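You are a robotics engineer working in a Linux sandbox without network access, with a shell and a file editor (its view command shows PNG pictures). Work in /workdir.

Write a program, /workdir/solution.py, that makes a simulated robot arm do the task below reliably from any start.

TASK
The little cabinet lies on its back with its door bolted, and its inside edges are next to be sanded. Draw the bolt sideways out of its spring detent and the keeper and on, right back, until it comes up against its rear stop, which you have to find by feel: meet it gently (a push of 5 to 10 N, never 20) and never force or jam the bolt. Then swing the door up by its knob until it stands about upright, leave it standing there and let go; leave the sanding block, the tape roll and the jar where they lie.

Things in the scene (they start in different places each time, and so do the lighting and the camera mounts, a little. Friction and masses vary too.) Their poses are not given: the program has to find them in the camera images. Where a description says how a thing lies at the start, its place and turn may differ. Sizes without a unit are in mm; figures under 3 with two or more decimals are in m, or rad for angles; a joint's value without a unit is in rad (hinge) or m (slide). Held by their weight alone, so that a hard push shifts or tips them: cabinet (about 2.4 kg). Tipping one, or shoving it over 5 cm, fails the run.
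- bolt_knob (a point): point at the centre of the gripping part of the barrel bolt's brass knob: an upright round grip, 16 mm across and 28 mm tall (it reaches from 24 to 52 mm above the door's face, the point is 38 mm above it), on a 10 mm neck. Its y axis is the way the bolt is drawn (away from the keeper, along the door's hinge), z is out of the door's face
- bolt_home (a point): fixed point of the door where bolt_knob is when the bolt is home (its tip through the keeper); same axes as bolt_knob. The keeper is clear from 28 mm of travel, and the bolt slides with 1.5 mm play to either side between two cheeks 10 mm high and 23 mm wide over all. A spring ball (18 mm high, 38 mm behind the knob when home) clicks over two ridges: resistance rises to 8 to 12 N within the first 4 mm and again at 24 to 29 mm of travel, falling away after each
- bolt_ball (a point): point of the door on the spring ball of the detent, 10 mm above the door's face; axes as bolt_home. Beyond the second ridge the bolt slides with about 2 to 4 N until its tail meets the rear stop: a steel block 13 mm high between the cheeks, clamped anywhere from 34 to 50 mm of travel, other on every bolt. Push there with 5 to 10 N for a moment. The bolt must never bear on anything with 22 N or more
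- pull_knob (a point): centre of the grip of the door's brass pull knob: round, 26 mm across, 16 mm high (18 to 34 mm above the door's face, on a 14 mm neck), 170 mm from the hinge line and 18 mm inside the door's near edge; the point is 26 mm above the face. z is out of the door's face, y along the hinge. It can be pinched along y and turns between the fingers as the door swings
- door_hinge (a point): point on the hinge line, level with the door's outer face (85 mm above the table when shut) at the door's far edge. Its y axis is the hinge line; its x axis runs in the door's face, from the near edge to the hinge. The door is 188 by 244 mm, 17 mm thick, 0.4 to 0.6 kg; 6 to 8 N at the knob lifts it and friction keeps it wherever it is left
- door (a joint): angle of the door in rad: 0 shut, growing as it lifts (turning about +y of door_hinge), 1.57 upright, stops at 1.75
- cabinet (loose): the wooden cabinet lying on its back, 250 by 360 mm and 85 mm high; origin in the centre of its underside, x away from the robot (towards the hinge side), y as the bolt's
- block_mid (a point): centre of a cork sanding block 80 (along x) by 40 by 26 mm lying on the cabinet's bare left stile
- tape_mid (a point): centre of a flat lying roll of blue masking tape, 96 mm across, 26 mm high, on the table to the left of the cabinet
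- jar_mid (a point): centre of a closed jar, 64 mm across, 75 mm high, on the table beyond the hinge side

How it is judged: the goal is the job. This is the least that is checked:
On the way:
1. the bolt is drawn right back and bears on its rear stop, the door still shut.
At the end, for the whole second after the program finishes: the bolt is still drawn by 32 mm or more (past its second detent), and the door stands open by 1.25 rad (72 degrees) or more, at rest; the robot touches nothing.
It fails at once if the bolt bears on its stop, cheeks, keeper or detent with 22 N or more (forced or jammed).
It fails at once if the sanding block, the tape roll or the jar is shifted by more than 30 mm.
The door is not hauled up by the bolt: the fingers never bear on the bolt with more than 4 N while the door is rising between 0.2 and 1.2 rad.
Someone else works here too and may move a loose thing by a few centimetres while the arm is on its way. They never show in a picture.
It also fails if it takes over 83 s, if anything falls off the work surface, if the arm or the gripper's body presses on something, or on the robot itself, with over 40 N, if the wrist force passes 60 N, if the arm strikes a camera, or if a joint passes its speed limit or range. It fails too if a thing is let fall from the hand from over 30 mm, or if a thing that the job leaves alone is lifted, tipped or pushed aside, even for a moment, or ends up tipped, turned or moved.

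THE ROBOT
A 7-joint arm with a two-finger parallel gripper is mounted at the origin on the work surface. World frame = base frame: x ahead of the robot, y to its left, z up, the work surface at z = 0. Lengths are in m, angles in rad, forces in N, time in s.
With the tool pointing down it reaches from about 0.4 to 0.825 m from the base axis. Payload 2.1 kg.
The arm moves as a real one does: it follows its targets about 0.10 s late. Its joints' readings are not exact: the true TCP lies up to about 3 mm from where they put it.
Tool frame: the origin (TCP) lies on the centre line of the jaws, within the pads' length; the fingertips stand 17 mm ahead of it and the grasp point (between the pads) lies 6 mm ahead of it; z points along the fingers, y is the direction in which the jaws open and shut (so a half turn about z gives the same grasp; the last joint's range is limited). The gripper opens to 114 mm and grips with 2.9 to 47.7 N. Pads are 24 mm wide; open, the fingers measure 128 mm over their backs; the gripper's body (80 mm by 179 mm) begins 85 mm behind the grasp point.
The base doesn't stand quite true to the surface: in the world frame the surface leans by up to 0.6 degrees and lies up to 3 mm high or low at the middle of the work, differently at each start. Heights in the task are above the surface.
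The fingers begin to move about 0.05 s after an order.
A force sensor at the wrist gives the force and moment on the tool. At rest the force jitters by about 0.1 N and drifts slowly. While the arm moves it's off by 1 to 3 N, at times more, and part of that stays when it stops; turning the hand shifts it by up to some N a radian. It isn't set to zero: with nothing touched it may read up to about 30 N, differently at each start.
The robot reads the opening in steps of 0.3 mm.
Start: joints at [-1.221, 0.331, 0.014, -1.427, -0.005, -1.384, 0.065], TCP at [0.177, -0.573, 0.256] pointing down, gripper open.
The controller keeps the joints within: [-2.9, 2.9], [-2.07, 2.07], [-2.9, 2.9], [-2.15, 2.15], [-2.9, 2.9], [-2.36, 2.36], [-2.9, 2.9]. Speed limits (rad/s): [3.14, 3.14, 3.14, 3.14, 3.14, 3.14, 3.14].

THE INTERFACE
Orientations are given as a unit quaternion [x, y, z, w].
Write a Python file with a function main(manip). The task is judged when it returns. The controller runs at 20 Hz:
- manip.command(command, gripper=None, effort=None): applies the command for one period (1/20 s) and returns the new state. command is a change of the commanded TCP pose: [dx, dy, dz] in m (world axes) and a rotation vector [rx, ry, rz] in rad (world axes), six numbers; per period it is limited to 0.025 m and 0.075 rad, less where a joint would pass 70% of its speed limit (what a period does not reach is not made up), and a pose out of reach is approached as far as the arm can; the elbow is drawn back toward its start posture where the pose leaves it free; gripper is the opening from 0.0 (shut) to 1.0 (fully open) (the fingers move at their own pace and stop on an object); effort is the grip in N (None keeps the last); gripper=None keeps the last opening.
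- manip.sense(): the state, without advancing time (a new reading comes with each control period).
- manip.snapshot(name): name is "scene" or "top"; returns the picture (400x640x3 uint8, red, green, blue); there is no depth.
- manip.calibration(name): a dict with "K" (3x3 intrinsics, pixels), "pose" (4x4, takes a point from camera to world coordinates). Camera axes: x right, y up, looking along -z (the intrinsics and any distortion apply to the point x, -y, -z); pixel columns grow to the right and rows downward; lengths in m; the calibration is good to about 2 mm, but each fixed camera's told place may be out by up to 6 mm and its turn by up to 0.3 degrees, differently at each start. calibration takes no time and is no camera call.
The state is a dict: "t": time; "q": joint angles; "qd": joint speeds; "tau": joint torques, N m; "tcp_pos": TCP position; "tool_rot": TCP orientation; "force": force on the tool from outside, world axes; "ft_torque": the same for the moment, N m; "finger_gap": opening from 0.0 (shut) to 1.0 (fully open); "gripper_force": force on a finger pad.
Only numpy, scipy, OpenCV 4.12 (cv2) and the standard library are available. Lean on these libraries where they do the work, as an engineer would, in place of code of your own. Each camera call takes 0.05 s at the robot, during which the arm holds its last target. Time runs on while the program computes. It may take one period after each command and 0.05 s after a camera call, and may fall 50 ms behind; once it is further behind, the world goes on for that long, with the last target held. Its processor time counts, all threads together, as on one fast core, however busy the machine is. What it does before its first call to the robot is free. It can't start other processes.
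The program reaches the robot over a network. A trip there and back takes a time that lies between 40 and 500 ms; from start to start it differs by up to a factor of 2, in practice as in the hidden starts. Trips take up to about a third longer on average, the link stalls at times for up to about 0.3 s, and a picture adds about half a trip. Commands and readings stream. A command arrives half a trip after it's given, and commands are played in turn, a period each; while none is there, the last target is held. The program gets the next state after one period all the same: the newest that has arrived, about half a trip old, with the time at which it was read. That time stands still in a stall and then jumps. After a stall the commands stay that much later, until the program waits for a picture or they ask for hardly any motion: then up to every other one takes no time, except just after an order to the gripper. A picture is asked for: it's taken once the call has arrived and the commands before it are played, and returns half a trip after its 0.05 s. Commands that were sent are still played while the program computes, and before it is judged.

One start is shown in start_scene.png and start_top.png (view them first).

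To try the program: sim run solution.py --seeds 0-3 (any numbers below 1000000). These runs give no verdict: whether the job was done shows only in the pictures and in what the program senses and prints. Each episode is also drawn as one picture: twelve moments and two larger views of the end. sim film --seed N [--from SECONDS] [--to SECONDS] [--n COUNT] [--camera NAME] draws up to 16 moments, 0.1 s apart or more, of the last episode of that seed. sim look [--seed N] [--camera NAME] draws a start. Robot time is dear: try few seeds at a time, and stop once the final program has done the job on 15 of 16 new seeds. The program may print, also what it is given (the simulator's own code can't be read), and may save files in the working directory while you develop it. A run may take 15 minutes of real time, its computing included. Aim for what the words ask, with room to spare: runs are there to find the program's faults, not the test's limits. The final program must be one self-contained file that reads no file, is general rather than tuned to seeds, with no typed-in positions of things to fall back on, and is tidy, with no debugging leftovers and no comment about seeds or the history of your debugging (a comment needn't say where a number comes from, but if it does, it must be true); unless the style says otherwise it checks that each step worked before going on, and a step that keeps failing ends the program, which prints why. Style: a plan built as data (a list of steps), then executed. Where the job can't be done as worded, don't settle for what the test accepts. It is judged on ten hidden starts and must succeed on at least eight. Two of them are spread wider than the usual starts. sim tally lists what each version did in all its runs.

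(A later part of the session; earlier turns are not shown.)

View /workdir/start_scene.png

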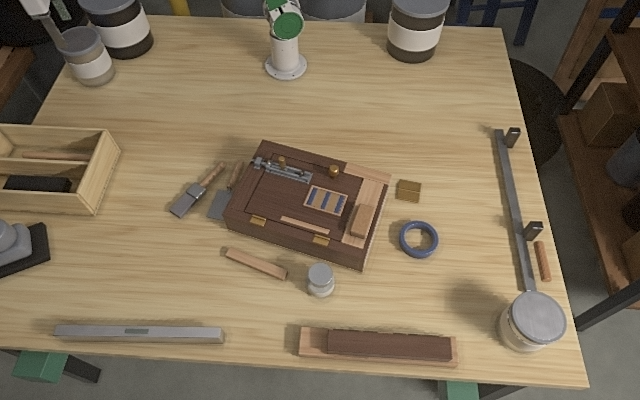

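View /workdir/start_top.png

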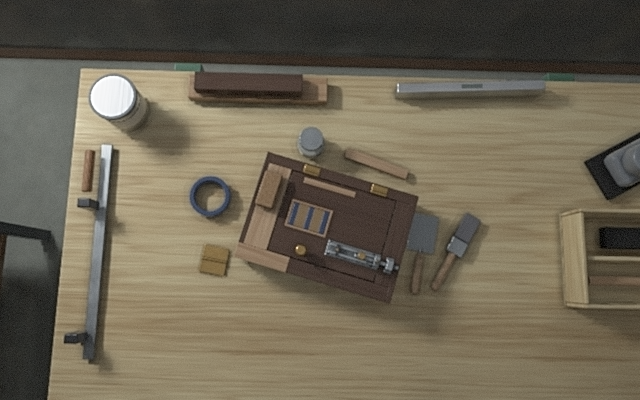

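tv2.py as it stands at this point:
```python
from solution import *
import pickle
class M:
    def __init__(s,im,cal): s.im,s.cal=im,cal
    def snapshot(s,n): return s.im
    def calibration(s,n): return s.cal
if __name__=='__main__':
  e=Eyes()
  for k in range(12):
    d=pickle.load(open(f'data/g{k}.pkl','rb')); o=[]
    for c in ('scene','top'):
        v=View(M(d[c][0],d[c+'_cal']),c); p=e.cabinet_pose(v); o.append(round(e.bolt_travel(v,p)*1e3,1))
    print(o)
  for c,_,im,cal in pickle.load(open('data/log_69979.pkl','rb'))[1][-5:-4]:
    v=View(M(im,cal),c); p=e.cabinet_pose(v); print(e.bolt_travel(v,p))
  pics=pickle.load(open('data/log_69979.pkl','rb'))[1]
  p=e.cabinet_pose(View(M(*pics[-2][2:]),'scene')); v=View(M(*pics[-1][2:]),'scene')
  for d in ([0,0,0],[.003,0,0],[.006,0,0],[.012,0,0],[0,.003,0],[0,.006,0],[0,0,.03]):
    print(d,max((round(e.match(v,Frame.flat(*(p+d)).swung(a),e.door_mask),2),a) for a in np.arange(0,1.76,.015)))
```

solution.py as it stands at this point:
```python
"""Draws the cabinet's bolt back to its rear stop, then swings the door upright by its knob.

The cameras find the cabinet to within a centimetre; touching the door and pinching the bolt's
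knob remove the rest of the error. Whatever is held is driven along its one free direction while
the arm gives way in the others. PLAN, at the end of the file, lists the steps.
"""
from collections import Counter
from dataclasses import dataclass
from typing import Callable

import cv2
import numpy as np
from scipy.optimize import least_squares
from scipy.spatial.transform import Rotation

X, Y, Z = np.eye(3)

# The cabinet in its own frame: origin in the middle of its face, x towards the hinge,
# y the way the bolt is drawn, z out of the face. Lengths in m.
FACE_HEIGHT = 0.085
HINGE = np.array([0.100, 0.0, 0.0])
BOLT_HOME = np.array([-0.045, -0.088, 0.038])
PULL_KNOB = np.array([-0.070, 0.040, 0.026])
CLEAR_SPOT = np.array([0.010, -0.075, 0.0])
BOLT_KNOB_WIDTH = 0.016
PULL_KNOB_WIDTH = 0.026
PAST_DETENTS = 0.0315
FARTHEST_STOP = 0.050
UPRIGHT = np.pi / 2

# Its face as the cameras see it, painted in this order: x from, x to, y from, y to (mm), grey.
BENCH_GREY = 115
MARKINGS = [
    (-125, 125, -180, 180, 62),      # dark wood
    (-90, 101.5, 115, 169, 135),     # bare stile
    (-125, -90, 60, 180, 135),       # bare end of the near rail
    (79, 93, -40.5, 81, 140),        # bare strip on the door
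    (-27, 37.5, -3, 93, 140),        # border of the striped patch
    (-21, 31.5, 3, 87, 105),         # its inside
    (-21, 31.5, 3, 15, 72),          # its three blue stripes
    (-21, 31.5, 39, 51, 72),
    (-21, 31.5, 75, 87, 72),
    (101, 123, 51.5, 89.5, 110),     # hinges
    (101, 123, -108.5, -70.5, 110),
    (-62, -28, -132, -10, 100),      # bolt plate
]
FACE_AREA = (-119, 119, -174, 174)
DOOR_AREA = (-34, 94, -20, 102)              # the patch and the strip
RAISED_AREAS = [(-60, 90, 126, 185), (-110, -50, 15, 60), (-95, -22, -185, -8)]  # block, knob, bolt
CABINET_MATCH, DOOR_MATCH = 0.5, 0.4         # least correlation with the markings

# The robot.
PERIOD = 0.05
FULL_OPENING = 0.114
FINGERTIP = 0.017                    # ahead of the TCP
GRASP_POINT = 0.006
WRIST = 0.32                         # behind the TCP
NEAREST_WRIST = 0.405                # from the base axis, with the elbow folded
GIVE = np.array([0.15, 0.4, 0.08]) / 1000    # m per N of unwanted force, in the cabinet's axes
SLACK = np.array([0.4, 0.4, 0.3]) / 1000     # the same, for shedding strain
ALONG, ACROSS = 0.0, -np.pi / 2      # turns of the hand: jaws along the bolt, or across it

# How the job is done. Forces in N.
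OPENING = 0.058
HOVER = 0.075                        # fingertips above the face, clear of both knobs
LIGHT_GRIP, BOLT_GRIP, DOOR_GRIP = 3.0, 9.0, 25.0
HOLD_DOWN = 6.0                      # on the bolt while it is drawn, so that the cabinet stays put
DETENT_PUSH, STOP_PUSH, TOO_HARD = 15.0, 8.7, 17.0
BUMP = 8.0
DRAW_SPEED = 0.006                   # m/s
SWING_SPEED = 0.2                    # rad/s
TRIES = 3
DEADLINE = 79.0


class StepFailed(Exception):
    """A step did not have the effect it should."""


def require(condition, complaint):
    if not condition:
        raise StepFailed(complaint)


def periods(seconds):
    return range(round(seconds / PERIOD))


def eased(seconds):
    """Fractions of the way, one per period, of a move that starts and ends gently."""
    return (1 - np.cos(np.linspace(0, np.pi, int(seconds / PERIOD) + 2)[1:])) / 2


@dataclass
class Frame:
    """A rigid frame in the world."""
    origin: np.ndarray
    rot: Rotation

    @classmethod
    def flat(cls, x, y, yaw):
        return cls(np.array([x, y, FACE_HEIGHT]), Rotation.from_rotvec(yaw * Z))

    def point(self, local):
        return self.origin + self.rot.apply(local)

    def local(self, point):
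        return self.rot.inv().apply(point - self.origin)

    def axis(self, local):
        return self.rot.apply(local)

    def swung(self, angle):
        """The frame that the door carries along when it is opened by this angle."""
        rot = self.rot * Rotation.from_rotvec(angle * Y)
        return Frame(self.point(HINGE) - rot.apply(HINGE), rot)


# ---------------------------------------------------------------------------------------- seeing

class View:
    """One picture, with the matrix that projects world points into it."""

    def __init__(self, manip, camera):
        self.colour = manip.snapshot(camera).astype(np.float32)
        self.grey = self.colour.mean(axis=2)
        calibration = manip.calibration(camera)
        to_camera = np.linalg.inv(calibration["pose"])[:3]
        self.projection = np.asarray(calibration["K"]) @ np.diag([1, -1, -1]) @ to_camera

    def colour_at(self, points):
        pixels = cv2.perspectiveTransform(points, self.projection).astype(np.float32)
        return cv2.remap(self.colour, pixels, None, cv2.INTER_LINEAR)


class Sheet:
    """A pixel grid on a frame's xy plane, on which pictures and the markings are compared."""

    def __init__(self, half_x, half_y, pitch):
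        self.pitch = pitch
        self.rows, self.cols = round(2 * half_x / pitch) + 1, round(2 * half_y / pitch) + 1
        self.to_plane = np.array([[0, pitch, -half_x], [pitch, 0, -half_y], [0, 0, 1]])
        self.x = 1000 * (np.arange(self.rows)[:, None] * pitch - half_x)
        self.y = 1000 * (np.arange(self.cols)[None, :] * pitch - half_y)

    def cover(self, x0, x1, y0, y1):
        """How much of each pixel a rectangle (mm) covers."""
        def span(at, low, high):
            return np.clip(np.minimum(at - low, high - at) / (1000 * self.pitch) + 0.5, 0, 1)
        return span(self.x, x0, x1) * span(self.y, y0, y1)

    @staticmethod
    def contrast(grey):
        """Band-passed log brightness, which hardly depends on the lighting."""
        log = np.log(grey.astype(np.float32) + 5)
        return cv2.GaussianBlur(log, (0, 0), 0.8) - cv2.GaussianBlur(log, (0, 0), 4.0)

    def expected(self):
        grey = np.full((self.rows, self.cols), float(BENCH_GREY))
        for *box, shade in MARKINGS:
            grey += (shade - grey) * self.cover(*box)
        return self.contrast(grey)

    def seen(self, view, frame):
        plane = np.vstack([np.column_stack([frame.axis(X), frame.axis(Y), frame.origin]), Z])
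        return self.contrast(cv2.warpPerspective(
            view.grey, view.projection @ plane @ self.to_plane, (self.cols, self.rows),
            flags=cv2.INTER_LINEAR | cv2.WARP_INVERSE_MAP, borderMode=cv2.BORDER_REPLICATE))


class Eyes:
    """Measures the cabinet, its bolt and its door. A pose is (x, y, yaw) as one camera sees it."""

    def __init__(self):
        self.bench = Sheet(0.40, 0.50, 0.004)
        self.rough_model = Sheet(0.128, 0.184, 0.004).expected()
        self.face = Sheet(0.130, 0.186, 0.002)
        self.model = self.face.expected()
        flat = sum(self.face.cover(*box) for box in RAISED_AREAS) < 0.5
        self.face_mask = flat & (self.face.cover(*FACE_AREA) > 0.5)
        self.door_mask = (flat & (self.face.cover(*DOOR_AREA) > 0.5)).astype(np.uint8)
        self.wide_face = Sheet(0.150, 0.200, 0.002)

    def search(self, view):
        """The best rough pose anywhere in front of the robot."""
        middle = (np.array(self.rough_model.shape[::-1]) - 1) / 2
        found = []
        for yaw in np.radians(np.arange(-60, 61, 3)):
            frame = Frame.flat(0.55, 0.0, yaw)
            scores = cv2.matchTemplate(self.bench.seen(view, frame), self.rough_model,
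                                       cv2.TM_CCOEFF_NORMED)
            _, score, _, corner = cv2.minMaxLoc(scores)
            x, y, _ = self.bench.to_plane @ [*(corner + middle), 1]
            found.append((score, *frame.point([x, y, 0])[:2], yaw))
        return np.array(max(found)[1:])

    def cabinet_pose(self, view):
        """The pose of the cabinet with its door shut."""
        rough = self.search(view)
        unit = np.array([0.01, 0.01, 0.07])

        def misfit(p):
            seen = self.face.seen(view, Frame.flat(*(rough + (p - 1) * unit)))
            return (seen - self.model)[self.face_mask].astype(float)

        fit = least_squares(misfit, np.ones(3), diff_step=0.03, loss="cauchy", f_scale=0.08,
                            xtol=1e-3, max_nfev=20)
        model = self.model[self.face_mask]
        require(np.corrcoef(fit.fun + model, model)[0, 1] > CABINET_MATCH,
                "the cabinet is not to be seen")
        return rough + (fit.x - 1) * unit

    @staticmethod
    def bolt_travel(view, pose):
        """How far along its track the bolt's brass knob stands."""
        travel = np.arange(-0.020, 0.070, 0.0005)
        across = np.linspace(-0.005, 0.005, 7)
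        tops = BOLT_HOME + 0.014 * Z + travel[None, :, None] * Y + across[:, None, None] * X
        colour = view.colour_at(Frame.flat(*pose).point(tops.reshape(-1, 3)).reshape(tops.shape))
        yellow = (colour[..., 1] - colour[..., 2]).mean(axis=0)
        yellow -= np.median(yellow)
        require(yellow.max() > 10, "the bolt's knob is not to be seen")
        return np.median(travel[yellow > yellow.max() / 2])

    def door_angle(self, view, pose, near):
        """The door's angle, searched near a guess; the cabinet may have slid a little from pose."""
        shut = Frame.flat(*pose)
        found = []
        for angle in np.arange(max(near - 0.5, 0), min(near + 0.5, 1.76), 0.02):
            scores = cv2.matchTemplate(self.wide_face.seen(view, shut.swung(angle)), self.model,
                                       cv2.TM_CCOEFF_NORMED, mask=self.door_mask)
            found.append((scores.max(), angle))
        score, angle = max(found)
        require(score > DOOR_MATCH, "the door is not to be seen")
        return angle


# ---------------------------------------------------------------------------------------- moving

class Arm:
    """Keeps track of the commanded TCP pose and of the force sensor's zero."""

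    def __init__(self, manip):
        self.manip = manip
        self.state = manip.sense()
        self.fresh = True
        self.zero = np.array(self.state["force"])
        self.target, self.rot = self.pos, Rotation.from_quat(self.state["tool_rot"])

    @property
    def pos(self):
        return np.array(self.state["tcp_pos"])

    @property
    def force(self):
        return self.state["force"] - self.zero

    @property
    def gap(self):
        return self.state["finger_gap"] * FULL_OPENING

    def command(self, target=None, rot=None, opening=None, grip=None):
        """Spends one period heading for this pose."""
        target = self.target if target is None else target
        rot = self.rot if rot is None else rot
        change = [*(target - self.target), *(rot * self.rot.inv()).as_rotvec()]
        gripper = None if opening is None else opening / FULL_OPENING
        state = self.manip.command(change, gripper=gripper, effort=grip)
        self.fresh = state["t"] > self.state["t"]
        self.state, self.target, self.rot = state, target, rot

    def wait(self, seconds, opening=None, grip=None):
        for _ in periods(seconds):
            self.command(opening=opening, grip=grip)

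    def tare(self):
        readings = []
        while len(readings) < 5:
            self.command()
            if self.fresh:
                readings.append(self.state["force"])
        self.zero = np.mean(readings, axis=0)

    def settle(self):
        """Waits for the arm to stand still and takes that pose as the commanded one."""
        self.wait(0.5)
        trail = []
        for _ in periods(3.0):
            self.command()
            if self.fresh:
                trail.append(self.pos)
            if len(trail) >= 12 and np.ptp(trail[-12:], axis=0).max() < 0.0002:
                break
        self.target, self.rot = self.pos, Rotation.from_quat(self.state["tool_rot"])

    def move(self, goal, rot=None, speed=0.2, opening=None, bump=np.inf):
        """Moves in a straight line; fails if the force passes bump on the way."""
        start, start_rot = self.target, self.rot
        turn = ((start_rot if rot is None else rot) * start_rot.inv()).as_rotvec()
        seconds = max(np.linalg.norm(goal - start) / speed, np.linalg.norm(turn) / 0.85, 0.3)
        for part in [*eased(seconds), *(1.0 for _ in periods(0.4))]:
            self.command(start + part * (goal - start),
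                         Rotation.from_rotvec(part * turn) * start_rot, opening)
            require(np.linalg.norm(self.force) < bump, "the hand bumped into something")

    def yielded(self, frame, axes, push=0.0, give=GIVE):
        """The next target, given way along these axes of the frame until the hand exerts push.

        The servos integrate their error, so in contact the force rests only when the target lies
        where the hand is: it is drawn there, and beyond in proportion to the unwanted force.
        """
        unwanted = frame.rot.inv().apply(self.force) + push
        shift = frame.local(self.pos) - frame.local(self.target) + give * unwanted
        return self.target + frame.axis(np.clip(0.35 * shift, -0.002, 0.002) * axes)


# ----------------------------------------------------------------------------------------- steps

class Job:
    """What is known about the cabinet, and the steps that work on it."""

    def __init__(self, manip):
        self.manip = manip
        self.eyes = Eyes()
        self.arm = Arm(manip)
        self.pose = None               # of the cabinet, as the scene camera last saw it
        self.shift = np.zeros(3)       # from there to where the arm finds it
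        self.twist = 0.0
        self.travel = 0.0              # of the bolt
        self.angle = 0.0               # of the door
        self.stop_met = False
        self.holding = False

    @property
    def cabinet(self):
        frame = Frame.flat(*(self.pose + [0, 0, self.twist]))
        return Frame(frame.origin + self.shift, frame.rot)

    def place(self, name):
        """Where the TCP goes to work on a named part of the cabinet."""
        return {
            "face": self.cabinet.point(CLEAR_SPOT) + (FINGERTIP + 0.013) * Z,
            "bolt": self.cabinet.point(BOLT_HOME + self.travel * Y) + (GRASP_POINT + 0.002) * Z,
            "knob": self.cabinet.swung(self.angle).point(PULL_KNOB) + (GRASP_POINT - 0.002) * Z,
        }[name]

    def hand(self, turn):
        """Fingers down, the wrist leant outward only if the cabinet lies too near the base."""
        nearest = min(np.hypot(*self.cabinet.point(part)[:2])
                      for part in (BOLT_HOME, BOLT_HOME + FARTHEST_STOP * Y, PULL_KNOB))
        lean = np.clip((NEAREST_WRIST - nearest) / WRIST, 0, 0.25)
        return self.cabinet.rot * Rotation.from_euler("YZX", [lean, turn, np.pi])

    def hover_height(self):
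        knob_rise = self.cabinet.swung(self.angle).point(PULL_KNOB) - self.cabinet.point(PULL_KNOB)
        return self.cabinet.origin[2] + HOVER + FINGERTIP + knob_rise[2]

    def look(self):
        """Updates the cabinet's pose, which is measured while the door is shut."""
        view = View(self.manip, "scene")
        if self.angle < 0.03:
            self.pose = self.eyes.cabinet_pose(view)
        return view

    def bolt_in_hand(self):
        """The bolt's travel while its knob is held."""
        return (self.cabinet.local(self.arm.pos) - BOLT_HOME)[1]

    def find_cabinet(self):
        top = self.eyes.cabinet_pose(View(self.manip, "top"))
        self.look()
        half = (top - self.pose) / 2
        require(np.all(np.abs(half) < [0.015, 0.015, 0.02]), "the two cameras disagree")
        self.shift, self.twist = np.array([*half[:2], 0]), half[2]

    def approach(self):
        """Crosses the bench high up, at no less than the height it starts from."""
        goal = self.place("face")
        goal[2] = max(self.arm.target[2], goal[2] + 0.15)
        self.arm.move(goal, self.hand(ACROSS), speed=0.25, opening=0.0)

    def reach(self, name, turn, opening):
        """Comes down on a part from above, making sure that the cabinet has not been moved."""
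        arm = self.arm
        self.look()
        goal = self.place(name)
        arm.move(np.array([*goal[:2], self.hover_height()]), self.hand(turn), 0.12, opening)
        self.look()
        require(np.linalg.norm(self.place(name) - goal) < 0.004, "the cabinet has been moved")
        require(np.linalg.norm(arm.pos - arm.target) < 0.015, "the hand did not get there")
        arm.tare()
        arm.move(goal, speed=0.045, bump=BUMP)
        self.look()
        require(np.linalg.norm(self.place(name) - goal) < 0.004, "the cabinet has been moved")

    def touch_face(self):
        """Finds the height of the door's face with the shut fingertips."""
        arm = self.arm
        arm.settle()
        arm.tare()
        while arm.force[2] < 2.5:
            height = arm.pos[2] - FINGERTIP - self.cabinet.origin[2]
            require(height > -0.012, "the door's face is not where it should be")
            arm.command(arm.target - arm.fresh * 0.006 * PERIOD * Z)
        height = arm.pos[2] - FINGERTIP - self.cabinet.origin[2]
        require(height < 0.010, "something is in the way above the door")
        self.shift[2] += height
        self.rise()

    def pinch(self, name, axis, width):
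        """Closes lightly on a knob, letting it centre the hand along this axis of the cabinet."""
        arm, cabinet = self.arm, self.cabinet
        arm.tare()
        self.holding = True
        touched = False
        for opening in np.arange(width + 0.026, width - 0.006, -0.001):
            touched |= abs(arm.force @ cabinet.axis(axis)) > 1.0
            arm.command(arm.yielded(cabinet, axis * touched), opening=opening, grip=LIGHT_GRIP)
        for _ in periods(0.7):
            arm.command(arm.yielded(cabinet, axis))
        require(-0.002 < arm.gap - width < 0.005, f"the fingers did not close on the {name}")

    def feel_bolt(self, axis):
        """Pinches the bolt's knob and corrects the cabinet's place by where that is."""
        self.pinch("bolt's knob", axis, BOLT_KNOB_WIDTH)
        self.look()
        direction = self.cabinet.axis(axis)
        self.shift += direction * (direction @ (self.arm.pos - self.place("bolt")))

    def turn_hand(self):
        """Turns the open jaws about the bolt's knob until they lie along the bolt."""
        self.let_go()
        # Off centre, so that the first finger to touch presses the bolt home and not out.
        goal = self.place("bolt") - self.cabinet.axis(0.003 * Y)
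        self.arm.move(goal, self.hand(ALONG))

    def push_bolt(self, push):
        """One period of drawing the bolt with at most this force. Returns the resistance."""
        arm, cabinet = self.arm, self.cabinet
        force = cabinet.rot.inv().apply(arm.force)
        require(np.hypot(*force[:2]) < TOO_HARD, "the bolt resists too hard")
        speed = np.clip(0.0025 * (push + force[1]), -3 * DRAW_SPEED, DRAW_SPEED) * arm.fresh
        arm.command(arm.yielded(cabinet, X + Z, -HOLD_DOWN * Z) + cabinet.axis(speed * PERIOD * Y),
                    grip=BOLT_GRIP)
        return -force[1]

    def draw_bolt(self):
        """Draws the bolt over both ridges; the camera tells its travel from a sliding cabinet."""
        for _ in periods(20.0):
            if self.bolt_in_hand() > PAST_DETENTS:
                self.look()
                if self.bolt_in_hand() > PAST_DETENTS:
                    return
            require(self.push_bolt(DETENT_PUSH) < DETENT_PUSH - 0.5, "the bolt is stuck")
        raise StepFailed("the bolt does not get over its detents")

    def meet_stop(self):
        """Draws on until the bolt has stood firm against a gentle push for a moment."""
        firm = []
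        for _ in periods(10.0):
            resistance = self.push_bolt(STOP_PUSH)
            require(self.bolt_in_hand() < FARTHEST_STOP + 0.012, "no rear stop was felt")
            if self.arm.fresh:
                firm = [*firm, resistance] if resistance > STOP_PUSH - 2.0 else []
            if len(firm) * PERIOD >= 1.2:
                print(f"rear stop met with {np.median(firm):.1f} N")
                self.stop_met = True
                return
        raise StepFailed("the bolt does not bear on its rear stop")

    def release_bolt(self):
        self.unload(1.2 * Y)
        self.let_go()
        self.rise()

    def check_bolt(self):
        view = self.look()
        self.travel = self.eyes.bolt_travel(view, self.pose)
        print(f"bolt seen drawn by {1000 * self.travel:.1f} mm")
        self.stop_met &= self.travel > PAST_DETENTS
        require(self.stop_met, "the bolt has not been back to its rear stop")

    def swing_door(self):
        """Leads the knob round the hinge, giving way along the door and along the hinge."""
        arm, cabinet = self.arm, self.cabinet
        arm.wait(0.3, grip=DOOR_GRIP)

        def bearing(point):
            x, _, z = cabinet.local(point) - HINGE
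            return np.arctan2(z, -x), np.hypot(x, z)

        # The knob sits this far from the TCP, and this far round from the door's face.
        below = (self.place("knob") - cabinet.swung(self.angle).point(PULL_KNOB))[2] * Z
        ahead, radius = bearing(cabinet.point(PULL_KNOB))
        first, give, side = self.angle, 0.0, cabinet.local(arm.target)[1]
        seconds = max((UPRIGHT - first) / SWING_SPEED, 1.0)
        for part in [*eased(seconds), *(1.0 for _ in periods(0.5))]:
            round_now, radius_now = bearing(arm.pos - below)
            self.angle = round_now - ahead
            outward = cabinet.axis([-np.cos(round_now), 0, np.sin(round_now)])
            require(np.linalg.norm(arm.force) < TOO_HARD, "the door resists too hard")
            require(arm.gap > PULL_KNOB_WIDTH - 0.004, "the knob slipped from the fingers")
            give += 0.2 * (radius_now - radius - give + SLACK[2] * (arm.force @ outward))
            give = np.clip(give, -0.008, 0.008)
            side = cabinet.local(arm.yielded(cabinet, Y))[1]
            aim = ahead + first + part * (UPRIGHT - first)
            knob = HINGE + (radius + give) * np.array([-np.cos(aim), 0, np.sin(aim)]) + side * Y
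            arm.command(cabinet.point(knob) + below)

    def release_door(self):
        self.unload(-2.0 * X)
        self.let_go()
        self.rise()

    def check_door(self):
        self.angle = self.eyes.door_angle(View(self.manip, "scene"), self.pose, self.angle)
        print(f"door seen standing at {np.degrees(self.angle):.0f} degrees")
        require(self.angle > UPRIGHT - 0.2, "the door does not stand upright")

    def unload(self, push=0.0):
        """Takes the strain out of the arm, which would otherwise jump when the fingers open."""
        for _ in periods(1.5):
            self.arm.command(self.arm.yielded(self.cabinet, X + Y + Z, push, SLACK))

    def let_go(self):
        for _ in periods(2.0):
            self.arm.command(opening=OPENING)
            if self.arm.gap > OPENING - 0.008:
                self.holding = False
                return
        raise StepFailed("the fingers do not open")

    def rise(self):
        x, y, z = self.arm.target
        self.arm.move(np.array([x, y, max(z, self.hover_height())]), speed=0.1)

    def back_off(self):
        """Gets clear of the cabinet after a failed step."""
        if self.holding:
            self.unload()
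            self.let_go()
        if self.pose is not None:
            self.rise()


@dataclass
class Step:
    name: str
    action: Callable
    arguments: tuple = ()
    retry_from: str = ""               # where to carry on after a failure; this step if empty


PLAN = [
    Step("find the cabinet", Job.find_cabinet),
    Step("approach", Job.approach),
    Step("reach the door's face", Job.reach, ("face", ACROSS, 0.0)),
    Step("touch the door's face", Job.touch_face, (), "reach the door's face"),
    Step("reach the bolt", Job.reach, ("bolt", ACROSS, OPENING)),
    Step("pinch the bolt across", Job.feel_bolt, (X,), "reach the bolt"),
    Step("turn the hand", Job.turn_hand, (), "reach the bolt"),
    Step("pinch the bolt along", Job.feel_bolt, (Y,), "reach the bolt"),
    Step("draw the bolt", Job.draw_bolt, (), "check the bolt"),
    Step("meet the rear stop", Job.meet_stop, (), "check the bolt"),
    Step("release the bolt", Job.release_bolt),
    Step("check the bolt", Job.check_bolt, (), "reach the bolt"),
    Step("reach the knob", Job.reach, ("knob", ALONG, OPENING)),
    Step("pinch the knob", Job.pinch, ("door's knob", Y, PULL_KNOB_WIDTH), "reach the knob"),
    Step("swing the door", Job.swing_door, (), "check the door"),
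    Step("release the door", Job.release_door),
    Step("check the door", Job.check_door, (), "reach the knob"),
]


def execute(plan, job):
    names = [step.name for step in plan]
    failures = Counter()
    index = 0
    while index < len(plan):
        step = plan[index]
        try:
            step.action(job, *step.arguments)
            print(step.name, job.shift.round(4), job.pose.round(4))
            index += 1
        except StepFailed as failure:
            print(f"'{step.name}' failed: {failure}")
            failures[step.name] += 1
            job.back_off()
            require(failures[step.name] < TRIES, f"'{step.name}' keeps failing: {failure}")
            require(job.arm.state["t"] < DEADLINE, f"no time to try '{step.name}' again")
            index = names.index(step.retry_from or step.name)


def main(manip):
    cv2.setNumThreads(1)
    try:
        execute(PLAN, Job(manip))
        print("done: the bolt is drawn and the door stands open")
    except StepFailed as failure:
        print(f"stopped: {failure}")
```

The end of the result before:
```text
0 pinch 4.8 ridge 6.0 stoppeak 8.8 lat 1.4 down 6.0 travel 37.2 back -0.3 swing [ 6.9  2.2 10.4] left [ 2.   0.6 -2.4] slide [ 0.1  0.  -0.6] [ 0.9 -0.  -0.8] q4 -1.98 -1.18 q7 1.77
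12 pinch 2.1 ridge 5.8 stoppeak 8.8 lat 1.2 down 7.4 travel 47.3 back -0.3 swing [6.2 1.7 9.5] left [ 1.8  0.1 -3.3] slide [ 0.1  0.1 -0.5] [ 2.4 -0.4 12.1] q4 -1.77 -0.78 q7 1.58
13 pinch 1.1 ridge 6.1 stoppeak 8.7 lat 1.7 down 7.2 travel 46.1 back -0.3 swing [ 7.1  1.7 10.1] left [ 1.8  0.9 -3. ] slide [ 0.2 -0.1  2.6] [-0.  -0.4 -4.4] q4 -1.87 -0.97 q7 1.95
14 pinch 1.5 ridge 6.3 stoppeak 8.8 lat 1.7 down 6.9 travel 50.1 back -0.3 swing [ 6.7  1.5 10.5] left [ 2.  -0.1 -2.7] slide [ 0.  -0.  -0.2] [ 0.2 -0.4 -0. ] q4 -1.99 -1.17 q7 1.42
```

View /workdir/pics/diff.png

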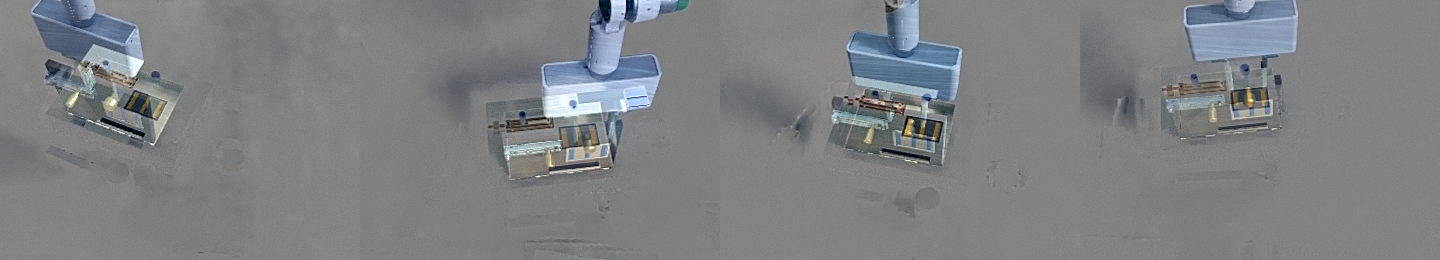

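```bash
cd /workdir; cat > sw.py <<'E'
from tv2 import *
import sys
np.set_printoptions(suppress=True,linewidth=220,precision=1)
e=Eyes()
for lg in sys.argv[1:]:
    rows,pics,marks=pickle.load(open(lg,'rb'))
    def mk(n): return [i for i,m in marks if m.startswith(n)][-1]
    F=np.array([r[3]['force'] for r in rows]); P=np.array([r[3]['tcp_pos'] for r in rows]);T=np.array([r[3]['ft_torque'] for r in rows])
    p1=e.cabinet_pose(View(M(*pics[-2][2:]),'s')); R=Frame.flat(*p1).rot.inv()
    k=mk('reach the knob'); g=-R.apply(F-F[k:k+5].mean(0)); s0,s1=mk('pinch the knob'),mk('swing')
    L=R.apply(P-P[s0])*1e3+[-170,0,24]; print(lg)
    for i in range(s0+10,s1,10):
        f=g[i-3:i+4].mean(0); ph=np.arctan2(L[i,2],-L[i,0]); 
        print(f'  phi {np.degrees(ph):5.1f} r {np.hypot(L[i,0],L[i,2]):.1f} y {L[i,1]:.1f} F',f,f'tan {f[0]*np.sin(ph)+f[2]*np.cos(ph):.1f} out {-f[0]*np.cos(ph)+f[2]*np.sin(ph):.1f} mu {np.hypot(*f[:2])/(23.5-f[2]):.2f}')
E
python3 sw.py data/log_67392.pkl data/log_71139.pkl
```

```text
data/log_67392.pkl
  phi   8.0 r 171.7 y -0.0 F [-0.4 -0.1  1.3] tan 1.3 out 0.5 mu 0.02
  phi   8.5 r 171.7 y -0.0 F [-1.9 -0.   8. ] tan 7.6 out 3.1 mu 0.12
  phi  10.5 r 171.6 y 0.0 F [-0.7 -0.1  8.8] tan 8.5 out 2.3 mu 0.05
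  phi  14.6 r 171.6 y 0.1 F [-0.7  0.3  8.9] tan 8.5 out 2.9 mu 0.05
  phi  20.3 r 171.6 y 0.2 F [ 0.8 -0.6  8.5] tan 8.3 out 2.2 mu 0.07
  phi  27.1 r 171.4 y 0.4 F [ 3.  -0.5  7.7] tan 8.2 out 0.9 mu 0.19
  phi  35.3 r 171.4 y 0.5 F [ 2.5 -0.5  8.3] tan 8.2 out 2.8 mu 0.16
  phi  43.2 r 171.3 y 0.7 F [ 4.9 -0.3  5.6] tan 7.5 out 0.3 mu 0.28
  phi  52.1 r 171.3 y 0.9 F [ 5.  -0.   6.2] tan 7.8 out 1.9 mu 0.29
  phi  59.5 r 171.4 y 1.0 F [ 4.3 -0.7  5. ] tan 6.2 out 2.1 mu 0.24
  phi  70.0 r 171.6 y 1.2 F [ 5.1 -0.2  4.8] tan 6.4 out 2.8 mu 0.27
  phi  78.2 r 171.9 y 1.4 F [ 5.4 -0.4  4.4] tan 6.2 out 3.3 mu 0.28
  phi  85.2 r 172.2 y 1.5 F [ 5.3 -0.4  4.5] tan 5.7 out 4.0 mu 0.28
  phi  91.0 r 172.5 y 1.6 F [ 5.  -0.1  4. ] tan 5.0 out 4.1 mu 0.26
  phi  95.2 r 172.7 y 1.6 F [ 5.2 -0.1  4.1] tan 4.8 out 4.6 mu 0.27
  phi  97.8 r 172.8 y 1.6 F [ 5.4 -0.4  4.1] tan 4.8 out 4.8 mu 0.28
  phi  98.7 r 172.9 y 1.6 F [ 5.1 -0.2  4.1] tan 4.4 out 4.8 mu 0.26
data/log_71139.pkl
  phi   8.0 r 171.7 y -0.0 F [-0.5 -0.1  0.7] tan 0.6 out 0.6 mu 0.02
  phi   8.4 r 171.7 y -0.0 F [-2.1 -0.9  8. ] tan 7.6 out 3.3 mu 0.15
  phi  11.4 r 171.5 y -0.0 F [-1.1 -0.1  9. ] tan 8.6 out 2.8 mu 0.07
  phi  16.1 r 171.3 y -0.1 F [-0.2  0.1  9.3] tan 8.9 out 2.7 mu 0.01
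  phi  22.0 r 171.1 y -0.2 F [ 0.6 -1.1  9.3] tan 8.9 out 3.0 mu 0.09
  phi  29.0 r 170.8 y -0.2 F [ 2.3 -0.4  8.7] tan 8.7 out 2.2 mu 0.16
  phi  37.3 r 170.6 y -0.3 F [ 2.  -0.5  8.8] tan 8.2 out 3.7 mu 0.14
  phi  45.6 r 170.2 y -0.4 F [5.1 0.6 6.3] tan 8.0 out 0.9 mu 0.30
  phi  53.2 r 170.1 y -0.4 F [5.5 0.3 6.8] tan 8.5 out 2.2 mu 0.33
  phi  62.0 r 170.0 y -0.5 F [6.1 0.1 5.7] tan 8.0 out 2.2 mu 0.34
  phi  70.8 r 170.0 y -0.6 F [5.8 0.5 5. ] tan 7.1 out 2.8 mu 0.32
  phi  78.9 r 170.1 y -0.6 F [5.7 0.6 4.6] tan 6.5 out 3.4 mu 0.30
  phi  85.9 r 170.3 y -0.6 F [ 5.9 -0.2  4.1] tan 6.2 out 3.7 mu 0.31
  phi  91.3 r 170.5 y -0.6 F [6.  0.5 3.9] tan 5.9 out 4.0 mu 0.31
  phi  95.5 r 170.7 y -0.7 F [5.6 0.2 3.8] tan 5.2 out 4.4 mu 0.28
  phi  98.0 r 170.8 y -0.7 F [ 5.7 -0.   3.8] tan 5.1 out 4.6 mu 0.29
  phi  98.8 r 170.8 y -0.7 F [6.3 0.5 3.8] tan 5.6 out 4.7 mu 0.32
```

```bash
cd /workdir; cat > ed3.py <<'E'
s=open('solution.py').read()
def rep(a,b):
    global s
    assert s.count(a)==1,a
    s=s.replace(a,b)
rep("[0.010, -0.075, 0.0]","[0.030, -0.070, 0.0]")
rep("DOOR_MATCH = 0.5, 0.4 ","DOOR_MATCH = 0.5, 0.45")
a=s.index("    def swing_door"); b=s.index("    def release_door")
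s=s[:a]+'''    def swing_door(self):
        """Leads the knob round the hinge, giving way along the door and along the hinge."""
        arm, cabinet = self.arm, self.cabinet
        arm.wait(0.3, grip=DOOR_GRIP)

        def polar(point):
            """Elevation and distance of a point, seen from the hinge line."""
            x, _, z = cabinet.local(point) - HINGE
            return np.arctan2(z, -x), np.hypot(x, z)

        def outward(elevation):
            return np.array([-np.cos(elevation), 0, np.sin(elevation)])

        shut_elevation, radius = polar(cabinet.point(PULL_KNOB))
        first, stretch = self.angle, 0.0
        seconds = max(abs(UPRIGHT - first) / SWING_SPEED, 1.0)
        for part in [*eased(seconds), *(1.0 for _ in periods(0.5))]:
            elevation, distance = polar(arm.pos - TCP_OVER_KNOB)
            self.angle = elevation - shut_elevation
            require(np.linalg.norm(arm.force) < TOO_HARD, "the door resists too hard")
            require(arm.gap > PULL_KNOB_WIDTH - 0.004, "the knob slipped from the fingers")
            # Near upright the hand pushes sideways, so it also bears down to keep the cabinet put.
            press = np.interp(self.angle, [1.0, 1.3], [0, HOLD_DOWN])
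            unwanted = arm.force @ cabinet.axis(outward(elevation)) - press
            stretch += 0.2 * (distance - radius - stretch + SLACK[2] * unwanted)
            stretch = np.clip(stretch, -0.008, 0.008)
            aim = shut_elevation + first + part * (UPRIGHT - first)
            side = cabinet.local(arm.yielded(cabinet, Y)) * Y
            arm.command(cabinet.point(HINGE + (radius + stretch) * outward(aim) + side)
                        + TCP_OVER_KNOB)

'''+s[b:]
rep('+ (GRASP_POINT - 0.002) * Z,','+ TCP_OVER_KNOB,')
rep('+ (GRASP_POINT + 0.002) * Z,','+ TCP_OVER_BOLT,')
rep("LIGHT_GRIP, BOLT","TCP_OVER_BOLT = (GRASP_POINT + 0.002) * Z    # a high grip, well clear of the spring ball\nTCP_OVER_KNOB = (GRASP_POINT - 0.002) * Z    # a deep grip, as the knob creeps while it turns\nLIGHT_GRIP, BOLT")
rep("# on the bolt while it is drawn, so that the cabinet stays put","# keeps the cabinet from sliding under a sideways push")
open('solution.py','w').write(s)
E
python3 ed3.py
cat > f1.py <<'E'

NEAREST_WRIST=0.53
_vi=View.__init__; _n=[0]
def vi(s,m,c):
    _vi(s,m,c); _n[0]+=1
    if _n[0]<=3: s.projection=s.projection@np.array([[1,0,0,.03],[0,1,0,-.025],[0,0,1,0],[0,0,0,1]])
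View.__init__=vi
_pb=Job.push_bolt; _d=[0]
def pb(s,p):
    if s.bolt_in_hand()>.018 and not _d[0]: _d[0]=1; raise StepFailed('injected')
    return _pb(s,p)
Job.push_bolt=pb
E
cat > f2.py <<'E'

_c=Arm.command; _d=[0]
def c(s,target=None,rot=None,opening=None,grip=None):
    if s.pos[2]>.2 and 0.024<s.gap<0.027 and s.state['t']>30 and not _d[0]: _d[0]=1; raise StepFailed('injected')
    _c(s,target,rot,opening,grip)
Arm.command=c
E
cat solution.py f1.py logwrap.py > dev.py; sim run dev.py --seeds 15 | tee out_f1.txt; cat solution.py f2.py logwrap.py > dev.py; sim run dev.py --seeds 16 | tee out_f2.txt
```

```text
seed 15: ran (77.8 s, 1.84 s of it while the program computed)
  peaks (forces smoothed over 0.04 s; joint_speed as a share of its limit): {'wrist_N': 11.74, 'joint_speed': 0.44}
  printed:
    [0.4] find the cabinet [-0.0007  0.0007  0.    ] [ 0.5062  0.1852 -0.2676]
    [3.9] approach [-0.0007  0.0007  0.    ] [ 0.5062  0.1852 -0.2676]
    [5.6] 'reach the door's face' failed: the cabinet has been moved
    [10.2] reach the door's face [-0.0007  0.0007  0.    ] [ 0.5362  0.1603 -0.268 ]
    [16.3] touch the door's face [-0.0007  0.0007 -0.0018] [ 0.5362  0.1603 -0.268 ]
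    [19.7] reach the bolt [-0.0007  0.0007 -0.0018] [ 0.5362  0.1602 -0.2674]
    [22.5] pinch the bolt across [-0.0006  0.0007 -0.0018] [ 0.5362  0.1602 -0.2673]
    [25.1] turn the hand [-0.0006  0.0007 -0.0018] [ 0.5362  0.1602 -0.2673]
    [28.1] pinch the bolt along [-0.001  -0.001  -0.0018] [ 0.5361  0.1602 -0.2686]
    [31.5] 'draw the bolt' failed: injected
    [34.6] bolt seen drawn by 21.3 mm
    [34.6] 'check the bolt' failed: the bolt has not been back to its rear stop
    [40.2] reach the bolt [-0.001  -0.001  -0.0018] [ 0.5362  0.1602 -0.2679]
    [43.1] pinch the bolt across [-0.0004 -0.0012 -0.0018] [ 0.5362  0.1602 -0.2679]
    [45.7] turn the hand [-0.0004 -0.0012 -0.0018] [ 0.5362  0.1602 -0.2679]
    [48.5] pinch the bolt along [-0.0008 -0.0027 -0.0018] [ 0.5361  0.1603 -0.2688]
    [50.6] draw the bolt [-0.0008 -0.0027 -0.0018] [ 0.536   0.1603 -0.271 ]
    [54.6] rear stop met with 8.4 N
    [54.6] meet the rear stop [-0.0008 -0.0027 -0.0018] [ 0.536   0.1603 -0.271 ]
    [57.5] release the bolt [-0.0008 -0.0027 -0.0018] [ 0.536   0.1603 -0.271 ]
    [57.7] bolt seen drawn by 37.0 mm
    [57.7] check the bolt [-0.0008 -0.0027 -0.0018] [ 0.5362  0.1602 -0.2676]
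    [61.7] reach the knob [-0.0008 -0.0027 -0.0018] [ 0.5363  0.1601 -0.2661]
    [64.2] pinch the knob [-0.0008 -0.0027 -0.0018] [ 0.5363  0.1601 -0.2661]
    [72.9] swing the door [-0.0008 -0.0027 -0.0018] [ 0.5363  0.1601 -0.2661]
    [76.1] release the door [-0.0008 -0.0027 -0.0018] [ 0.5363  0.1601 -0.2661]
    [76.4] door seen standing at 90 degrees
    [76.4] check the door [-0.0008 -0.0027 -0.0018] [ 0.5363  0.1601 -0.2661]
    [76.4] done: the bolt is drawn and the door stands open
    data/log_60751.pkl
seed 15 drawn, picture: /workdir/pics/film_22_15.png
1 run
seed 16: ran (68.18 s, 1.47 s of it while the program computed)
  peaks (forces smoothed over 0.04 s; joint_speed as a share of its limit): {'wrist_N': 10.6, 'joint_speed': 0.41}
  printed:
    [0.5] find the cabinet [-0.0037 -0.0048  0.    ] [ 0.6085 -0.0028 -0.0907]
    [3.5] approach [-0.0037 -0.0048  0.    ] [ 0.6085 -0.0028 -0.0907]
    [7.6] reach the door's face [-0.0037 -0.0048  0.    ] [ 0.6085 -0.0028 -0.0905]
    [12.7] touch the door's face [-0.0037 -0.0048  0.0046] [ 0.6085 -0.0028 -0.0905]
    [16.3] reach the bolt [-0.0037 -0.0048  0.0046] [ 0.6084 -0.0027 -0.0918]
    [19.1] pinch the bolt across [-0.0033 -0.0048  0.0046] [ 0.6084 -0.0027 -0.0923]
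    [21.8] turn the hand [-0.0033 -0.0048  0.0046] [ 0.6084 -0.0027 -0.0923]
    [24.6] pinch the bolt along [-0.0033 -0.0041  0.0046] [ 0.6086 -0.0028 -0.0903]
    [30.3] draw the bolt [-0.0033 -0.0041  0.0046] [ 0.6085 -0.0028 -0.0906]
    [34.6] rear stop met with 8.2 N
    [34.6] meet the rear stop [-0.0033 -0.0041  0.0046] [ 0.6085 -0.0028 -0.0906]
    [37.5] release the bolt [-0.0033 -0.0041  0.0046] [ 0.6085 -0.0028 -0.0906]
    [37.7] bolt seen drawn by 47.0 mm
    [37.7] check the bolt [-0.0033 -0.0041  0.0046] [ 0.6085 -0.0027 -0.0911]
    [41.8] reach the knob [-0.0033 -0.0041  0.0046] [ 0.6086 -0.0028 -0.0906]
    [44.4] pinch the knob [-0.0033 -0.0041  0.0046] [ 0.6086 -0.0028 -0.0906]
    [48.2] 'swing the door' failed: injected
    [51.6] door seen standing at 37 degrees
    [51.6] 'check the door' failed: the door does not stand upright
    [55.5] reach the knob [-0.0033 -0.0041  0.0046] [ 0.6086 -0.0028 -0.0906]
    [58.1] pinch the knob [-0.0033 -0.0041  0.0046] [ 0.6086 -0.0028 -0.0906]
    [63.6] swing the door [-0.0033 -0.0041  0.0046] [ 0.6086 -0.0028 -0.0906]
    [66.5] release the door [-0.0033 -0.0041  0.0046] [ 0.6086 -0.0028 -0.0906]
    [66.8] door seen standing at 88 degrees
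    [66.8] check the door [-0.0033 -0.0041  0.0046] [ 0.6086 -0.0028 -0.0906]
    [66.8] done: the bolt is drawn and the door stands open
    data/log_70084.pkl
seed 16 drawn, picture: /workdir/pics/film_23_16.png
1 run
```

```bash
cd /workdir; python3 sw.py data/log_60751.pkl | tail -9; cat > ed4.py <<'E'
s=open('solution.py').read()
def rep(a,b):
    global s
    assert s.count(a)==1,a
    s=s.replace(a,b)
a=s.index("    def reach("); b=s.index("    def touch_face")
s=s[:a]+'''    def hover(self, name, turn, opening):
        """Brings the hand over a part and zeroes the force there."""
        arm = self.arm
        self.look()
        x, y, _ = self.place(name)
        arm.move(np.array([x, y, self.hover_height()]), self.hand(turn), 0.12, opening)
        arm.tare()
        if np.linalg.norm(arm.pos - arm.target) > 0.015:
            arm.settle()
            raise StepFailed("the hand did not get there")

    def reach(self, name, turn, opening):
        """Comes down on a part from above, making sure that the cabinet has not been moved."""
        self.hover(name, turn, opening)
        goal = self.place(name)
        self.confirm(name, goal)
        self.arm.move(goal, speed=0.045, bump=BUMP)
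        self.confirm(name, goal)

    def confirm(self, name, goal):
        self.look()
        require(np.linalg.norm(self.place(name) - goal) < 0.004, "the cabinet has been moved")

'''+s[b:]
rep("require(yellow.max() > 10,","require(yellow.max() > 0.08 * np.median(colour),")
rep('''        self.unload(1.2 * Y)
''','''        self.travel = self.bolt_in_hand()
        self.unload(1.2 * Y)
''')
rep('''    Step("check the bolt",''','''    Step("clear the view", Job.hover, ("knob", ALONG, OPENING)),
    Step("check the bolt",''')
rep('Job.draw_bolt, (), "check the bolt"','Job.draw_bolt, (), "clear the view"')
rep('Job.meet_stop, (), "check the bolt"','Job.meet_stop, (), "clear the view"')
rep("            print(step.name, job.shift.round(4), job.pose.round(4))\n","")
rep("The cameras find the cabinet to within a centimetre;","The cameras find the cabinet to about a centimetre;")
open('solution.py','w').write(s)
E
python3 ed4.py; sed 's/        require(yellow.max() >/        print(round(yellow.max()\/np.median(colour),2),end=" "); require(yellow.max() >/' solution.py > tmp_s.py; sed 's/from solution/from tmp_s/; /log_69979/,$d' tv2.py > tv6.py; python3 tv6.py; awk 'length>100' solution.py; sed -n '/^class Job/,$p' solution.py
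```

```text
  phi  55.3 r 170.7 y -1.5 F [5.5 0.5 6.1] tan 8.0 out 1.9 mu 0.32
  phi  64.3 r 170.7 y -1.7 F [5.3 1.1 5.2] tan 7.0 out 2.4 mu 0.30
  phi  71.9 r 170.8 y -1.9 F [5.7 0.6 4.6] tan 6.8 out 2.6 mu 0.30
  phi  79.9 r 170.9 y -2.1 F [5.8 0.3 2.9] tan 6.2 out 1.8 mu 0.28
  phi  86.6 r 171.0 y -2.2 F [6.  1.1 2. ] tan 6.1 out 1.7 mu 0.28
  phi  92.1 r 171.2 y -2.3 F [5.7 0.4 1.3] tan 5.7 out 1.5 mu 0.26
  phi  96.0 r 171.3 y -2.4 F [5.6 0.5 1.6] tan 5.4 out 2.2 mu 0.26
  phi  98.3 r 171.4 y -2.4 F [5.6 0.4 1.5] tan 5.4 out 2.3 mu 0.26
  phi  98.8 r 171.4 y -2.4 F [5.6 0.2 1.3] tan 5.3 out 2.2 mu 0.25
0.36 0.34 [np.float64(0.8), np.float64(0.8)]
0.38 0.35 [np.float64(1.0), np.float64(2.0)]
0.57 0.4 [np.float64(1.0), np.float64(1.5)]
0.4 0.34 [np.float64(3.8), np.float64(1.8)]
0.34 0.39 [np.float64(0.0), np.float64(1.8)]
0.31 0.33 [np.float64(2.0), np.float64(2.3)]
0.26 0.34 [np.float64(1.0), np.float64(0.3)]
0.4 0.4 [np.float64(1.0), np.float64(0.8)]
0.3 0.3 [np.float64(0.8), np.float64(1.3)]
0.51 0.32 [np.float64(1.3), np.float64(2.0)]
0.38 0.41 [np.float64(1.8), np.float64(1.5)]
0.37 0.31 [np.float64(3.0), np.float64(1.5)]
class Job:
    """What is known about the cabinet, and the steps that work on it."""

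    def __init__(self, manip):
        self.manip = manip
        self.eyes = Eyes()
        self.arm = Arm(manip)
        self.pose = None               # of the cabinet, as the scene camera last saw it
        self.shift = np.zeros(3)       # from there to where the arm finds it
        self.twist = 0.0
        self.travel = 0.0              # of the bolt
        self.angle = 0.0               # of the door
        self.stop_met = False
        self.holding = False

    @property
    def cabinet(self):
        frame = Frame.flat(*(self.pose + [0, 0, self.twist]))
        return Frame(frame.origin + self.shift, frame.rot)

    def place(self, name):
        """Where the TCP goes to work on a named part of the cabinet."""
        return {
            "face": self.cabinet.point(CLEAR_SPOT) + (FINGERTIP + 0.013) * Z,
            "bolt": self.cabinet.point(BOLT_HOME + self.travel * Y) + TCP_OVER_BOLT,
            "knob": self.cabinet.swung(self.angle).point(PULL_KNOB) + TCP_OVER_KNOB,
        }[name]

    def hand(self, turn):
        """Fingers down, the wrist leant outward only if the cabinet lies too near the base."""
        nearest = min(np.hypot(*self.cabinet.point(part)[:2])
                      for part in (BOLT_HOME, BOLT_HOME + FARTHEST_STOP * Y, PULL_KNOB))
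        lean = np.clip((NEAREST_WRIST - nearest) / WRIST, 0, 0.25)
        return self.cabinet.rot * Rotation.from_euler("YZX", [lean, turn, np.pi])

    def hover_height(self):
        knob_rise = self.cabinet.swung(self.angle).point(PULL_KNOB) - self.cabinet.point(PULL_KNOB)
        return self.cabinet.origin[2] + HOVER + FINGERTIP + knob_rise[2]

    def look(self):
        """Updates the cabinet's pose, which is measured while the door is shut."""
        view = View(self.manip, "scene")
        if self.angle < 0.03:
            self.pose = self.eyes.cabinet_pose(view)
        return view

    def bolt_in_hand(self):
        """The bolt's travel while its knob is held."""
        return (self.cabinet.local(self.arm.pos) - BOLT_HOME)[1]

    def find_cabinet(self):
        top = self.eyes.cabinet_pose(View(self.manip, "top"))
        self.look()
        half = (top - self.pose) / 2
        require(np.all(np.abs(half) < [0.015, 0.015, 0.02]), "the two cameras disagree")
        self.shift, self.twist = np.array([*half[:2], 0]), half[2]

    def approach(self):
        """Crosses the bench high up, at no less than the height it starts from."""
        goal = self.place("face")
        goal[2] = max(self.arm.target[2], goal[2] + 0.15)
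        self.arm.move(goal, self.hand(ACROSS), speed=0.25, opening=0.0)

    def hover(self, name, turn, opening):
        """Brings the hand over a part and zeroes the force there."""
        arm = self.arm
        self.look()
        x, y, _ = self.place(name)
        arm.move(np.array([x, y, self.hover_height()]), self.hand(turn), 0.12, opening)
        arm.tare()
        if np.linalg.norm(arm.pos - arm.target) > 0.015:
            arm.settle()
            raise StepFailed("the hand did not get there")

    def reach(self, name, turn, opening):
        """Comes down on a part from above, making sure that the cabinet has not been moved."""
        self.hover(name, turn, opening)
        goal = self.place(name)
        self.confirm(name, goal)
        self.arm.move(goal, speed=0.045, bump=BUMP)
        self.confirm(name, goal)

    def confirm(self, name, goal):
        self.look()
        require(np.linalg.norm(self.place(name) - goal) < 0.004, "the cabinet has been moved")

    def touch_face(self):
        """Finds the height of the door's face with the shut fingertips."""
        arm = self.arm
        arm.settle()
        arm.tare()
        while arm.force[2] < 2.5:
            height = arm.pos[2] - FINGERTIP - self.cabinet.origin[2]
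            require(height > -0.012, "the door's face is not where it should be")
            arm.command(arm.target - arm.fresh * 0.006 * PERIOD * Z)
        height = arm.pos[2] - FINGERTIP - self.cabinet.origin[2]
        require(height < 0.010, "something is in the way above the door")
        self.shift[2] += height
        self.rise()

    def pinch(self, name, axis, width):
        """Closes lightly on a knob, letting it centre the hand along this axis of the cabinet."""
        arm, cabinet = self.arm, self.cabinet
        arm.tare()
        self.holding = True
        touched = False
        for opening in np.arange(width + 0.026, width - 0.006, -0.001):
            touched |= abs(arm.force @ cabinet.axis(axis)) > 1.0
            arm.command(arm.yielded(cabinet, axis * touched), opening=opening, grip=LIGHT_GRIP)
        for _ in periods(0.7):
            arm.command(arm.yielded(cabinet, axis))
        require(-0.002 < arm.gap - width < 0.005, f"the fingers did not close on the {name}")

    def feel_bolt(self, axis):
        """Pinches the bolt's knob and corrects the cabinet's place by where that is."""
        self.pinch("bolt's knob", axis, BOLT_KNOB_WIDTH)
        self.look()
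        direction = self.cabinet.axis(axis)
        self.shift += direction * (direction @ (self.arm.pos - self.place("bolt")))

    def turn_hand(self):
        """Turns the open jaws about the bolt's knob until they lie along the bolt."""
        self.let_go()
        # Off centre, so that the first finger to touch presses the bolt home and not out.
        goal = self.place("bolt") - self.cabinet.axis(0.003 * Y)
        self.arm.move(goal, self.hand(ALONG))

    def push_bolt(self, push):
        """One period of drawing the bolt with at most this force. Returns the resistance."""
        arm, cabinet = self.arm, self.cabinet
        force = cabinet.rot.inv().apply(arm.force)
        require(np.hypot(*force[:2]) < TOO_HARD, "the bolt resists too hard")
        speed = np.clip(0.0025 * (push + force[1]), -3 * DRAW_SPEED, DRAW_SPEED) * arm.fresh
        arm.command(arm.yielded(cabinet, X + Z, -HOLD_DOWN * Z) + cabinet.axis(speed * PERIOD * Y),
                    grip=BOLT_GRIP)
        return -force[1]

    def draw_bolt(self):
        """Draws the bolt over both ridges; the camera tells its travel from a sliding cabinet."""
        for _ in periods(20.0):
            if self.bolt_in_hand() > PAST_DETENTS:
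                self.look()
                if self.bolt_in_hand() > PAST_DETENTS:
                    return
            require(self.push_bolt(DETENT_PUSH) < DETENT_PUSH - 0.5, "the bolt is stuck")
        raise StepFailed("the bolt does not get over its detents")

    def meet_stop(self):
        """Draws on until the bolt has stood firm against a gentle push for a moment."""
        firm = []
        for _ in periods(10.0):
            resistance = self.push_bolt(STOP_PUSH)
            require(self.bolt_in_hand() < FARTHEST_STOP + 0.012, "no rear stop was felt")
            if self.arm.fresh:
                firm = [*firm, resistance] if resistance > STOP_PUSH - 2.0 else []
            if len(firm) * PERIOD >= 1.2:
                print(f"rear stop met with {np.median(firm):.1f} N")
                self.stop_met = True
                return
        raise StepFailed("the bolt does not bear on its rear stop")

    def release_bolt(self):
        self.travel = self.bolt_in_hand()
        self.unload(1.2 * Y)
        self.let_go()
        self.rise()

    def check_bolt(self):
        view = self.look()
        self.travel = self.eyes.bolt_travel(view, self.pose)
        print(f"bolt seen drawn by {1000 * self.travel:.1f} mm")
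        self.stop_met &= self.travel > PAST_DETENTS
        require(self.stop_met, "the bolt has not been back to its rear stop")

    def swing_door(self):
        """Leads the knob round the hinge, giving way along the door and along the hinge."""
        arm, cabinet = self.arm, self.cabinet
        arm.wait(0.3, grip=DOOR_GRIP)

        def polar(point):
            """Elevation and distance of a point, seen from the hinge line."""
            x, _, z = cabinet.local(point) - HINGE
            return np.arctan2(z, -x), np.hypot(x, z)

        def outward(elevation):
            return np.array([-np.cos(elevation), 0, np.sin(elevation)])

        shut_elevation, radius = polar(cabinet.point(PULL_KNOB))
        first, stretch = self.angle, 0.0
        seconds = max(abs(UPRIGHT - first) / SWING_SPEED, 1.0)
        for part in [*eased(seconds), *(1.0 for _ in periods(0.5))]:
            elevation, distance = polar(arm.pos - TCP_OVER_KNOB)
            self.angle = elevation - shut_elevation
            require(np.linalg.norm(arm.force) < TOO_HARD, "the door resists too hard")
            require(arm.gap > PULL_KNOB_WIDTH - 0.004, "the knob slipped from the fingers")
            # Near upright the hand pushes sideways, so it also bears down to keep the cabinet put.
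            press = np.interp(self.angle, [1.0, 1.3], [0, HOLD_DOWN])
            unwanted = arm.force @ cabinet.axis(outward(elevation)) - press
            stretch += 0.2 * (distance - radius - stretch + SLACK[2] * unwanted)
            stretch = np.clip(stretch, -0.008, 0.008)
            aim = shut_elevation + first + part * (UPRIGHT - first)
            side = cabinet.local(arm.yielded(cabinet, Y)) * Y
            arm.command(cabinet.point(HINGE + (radius + stretch) * outward(aim) + side)
                        + TCP_OVER_KNOB)

    def release_door(self):
        self.unload(-2.0 * X)
        self.let_go()
        self.rise()

    def check_door(self):
        self.angle = self.eyes.door_angle(View(self.manip, "scene"), self.pose, self.angle)
        print(f"door seen standing at {np.degrees(self.angle):.0f} degrees")
        require(self.angle > UPRIGHT - 0.2, "the door does not stand upright")

    def unload(self, push=0.0):
        """Takes the strain out of the arm, which would otherwise jump when the fingers open."""
        for _ in periods(1.5):
            self.arm.command(self.arm.yielded(self.cabinet, X + Y + Z, push, SLACK))

    def let_go(self):
        for _ in periods(2.0):
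            self.arm.command(opening=OPENING)
            if self.arm.gap > OPENING - 0.008:
                self.holding = False
                return
        raise StepFailed("the fingers do not open")

    def rise(self):
        x, y, z = self.arm.target
        self.arm.move(np.array([x, y, max(z, self.hover_height())]), speed=0.1)

    def back_off(self):
        """Gets clear of the cabinet after a failed step."""
        if self.holding:
            self.unload()
            self.let_go()
        if self.pose is not None:
            self.rise()


@dataclass
class Step:
    name: str
    action: Callable
    arguments: tuple = ()
    retry_from: str = ""               # where to carry on after a failure; this step if empty


PLAN = [
    Step("find the cabinet", Job.find_cabinet),
    Step("approach", Job.approach),
    Step("reach the door's face", Job.reach, ("face", ACROSS, 0.0)),
    Step("touch the door's face", Job.touch_face, (), "reach the door's face"),
    Step("reach the bolt", Job.reach, ("bolt", ACROSS, OPENING)),
    Step("pinch the bolt across", Job.feel_bolt, (X,), "reach the bolt"),
    Step("turn the hand", Job.turn_hand, (), "reach the bolt"),
    Step("pinch the bolt along", Job.feel_bolt, (Y,), "reach the bolt"),
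    Step("draw the bolt", Job.draw_bolt, (), "clear the view"),
    Step("meet the rear stop", Job.meet_stop, (), "clear the view"),
    Step("release the bolt", Job.release_bolt),
    Step("clear the view", Job.hover, ("knob", ALONG, OPENING)),
    Step("check the bolt", Job.check_bolt, (), "reach the bolt"),
    Step("reach the knob", Job.reach, ("knob", ALONG, OPENING)),
    Step("pinch the knob", Job.pinch, ("door's knob", Y, PULL_KNOB_WIDTH), "reach the knob"),
    Step("swing the door", Job.swing_door, (), "check the door"),
    Step("release the door", Job.release_door),
    Step("check the door", Job.check_door, (), "reach the knob"),
]


def execute(plan, job):
    names = [step.name for step in plan]
    failures = Counter()
    index = 0
    while index < len(plan):
        step = plan[index]
        try:
            step.action(job, *step.arguments)
            index += 1
        except StepFailed as failure:
            print(f"'{step.name}' failed: {failure}")
            failures[step.name] += 1
            job.back_off()
            require(failures[step.name] < TRIES, f"'{step.name}' keeps failing: {failure}")
            require(job.arm.state["t"] < DEADLINE, f"no time to try '{step.name}' again")
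            index = names.index(step.retry_from or step.name)


def main(manip):
    cv2.setNumThreads(1)
    try:
        execute(PLAN, Job(manip))
        print("done: the bolt is drawn and the door stands open")
    except StepFailed as failure:
        print(f"stopped: {failure}")
```

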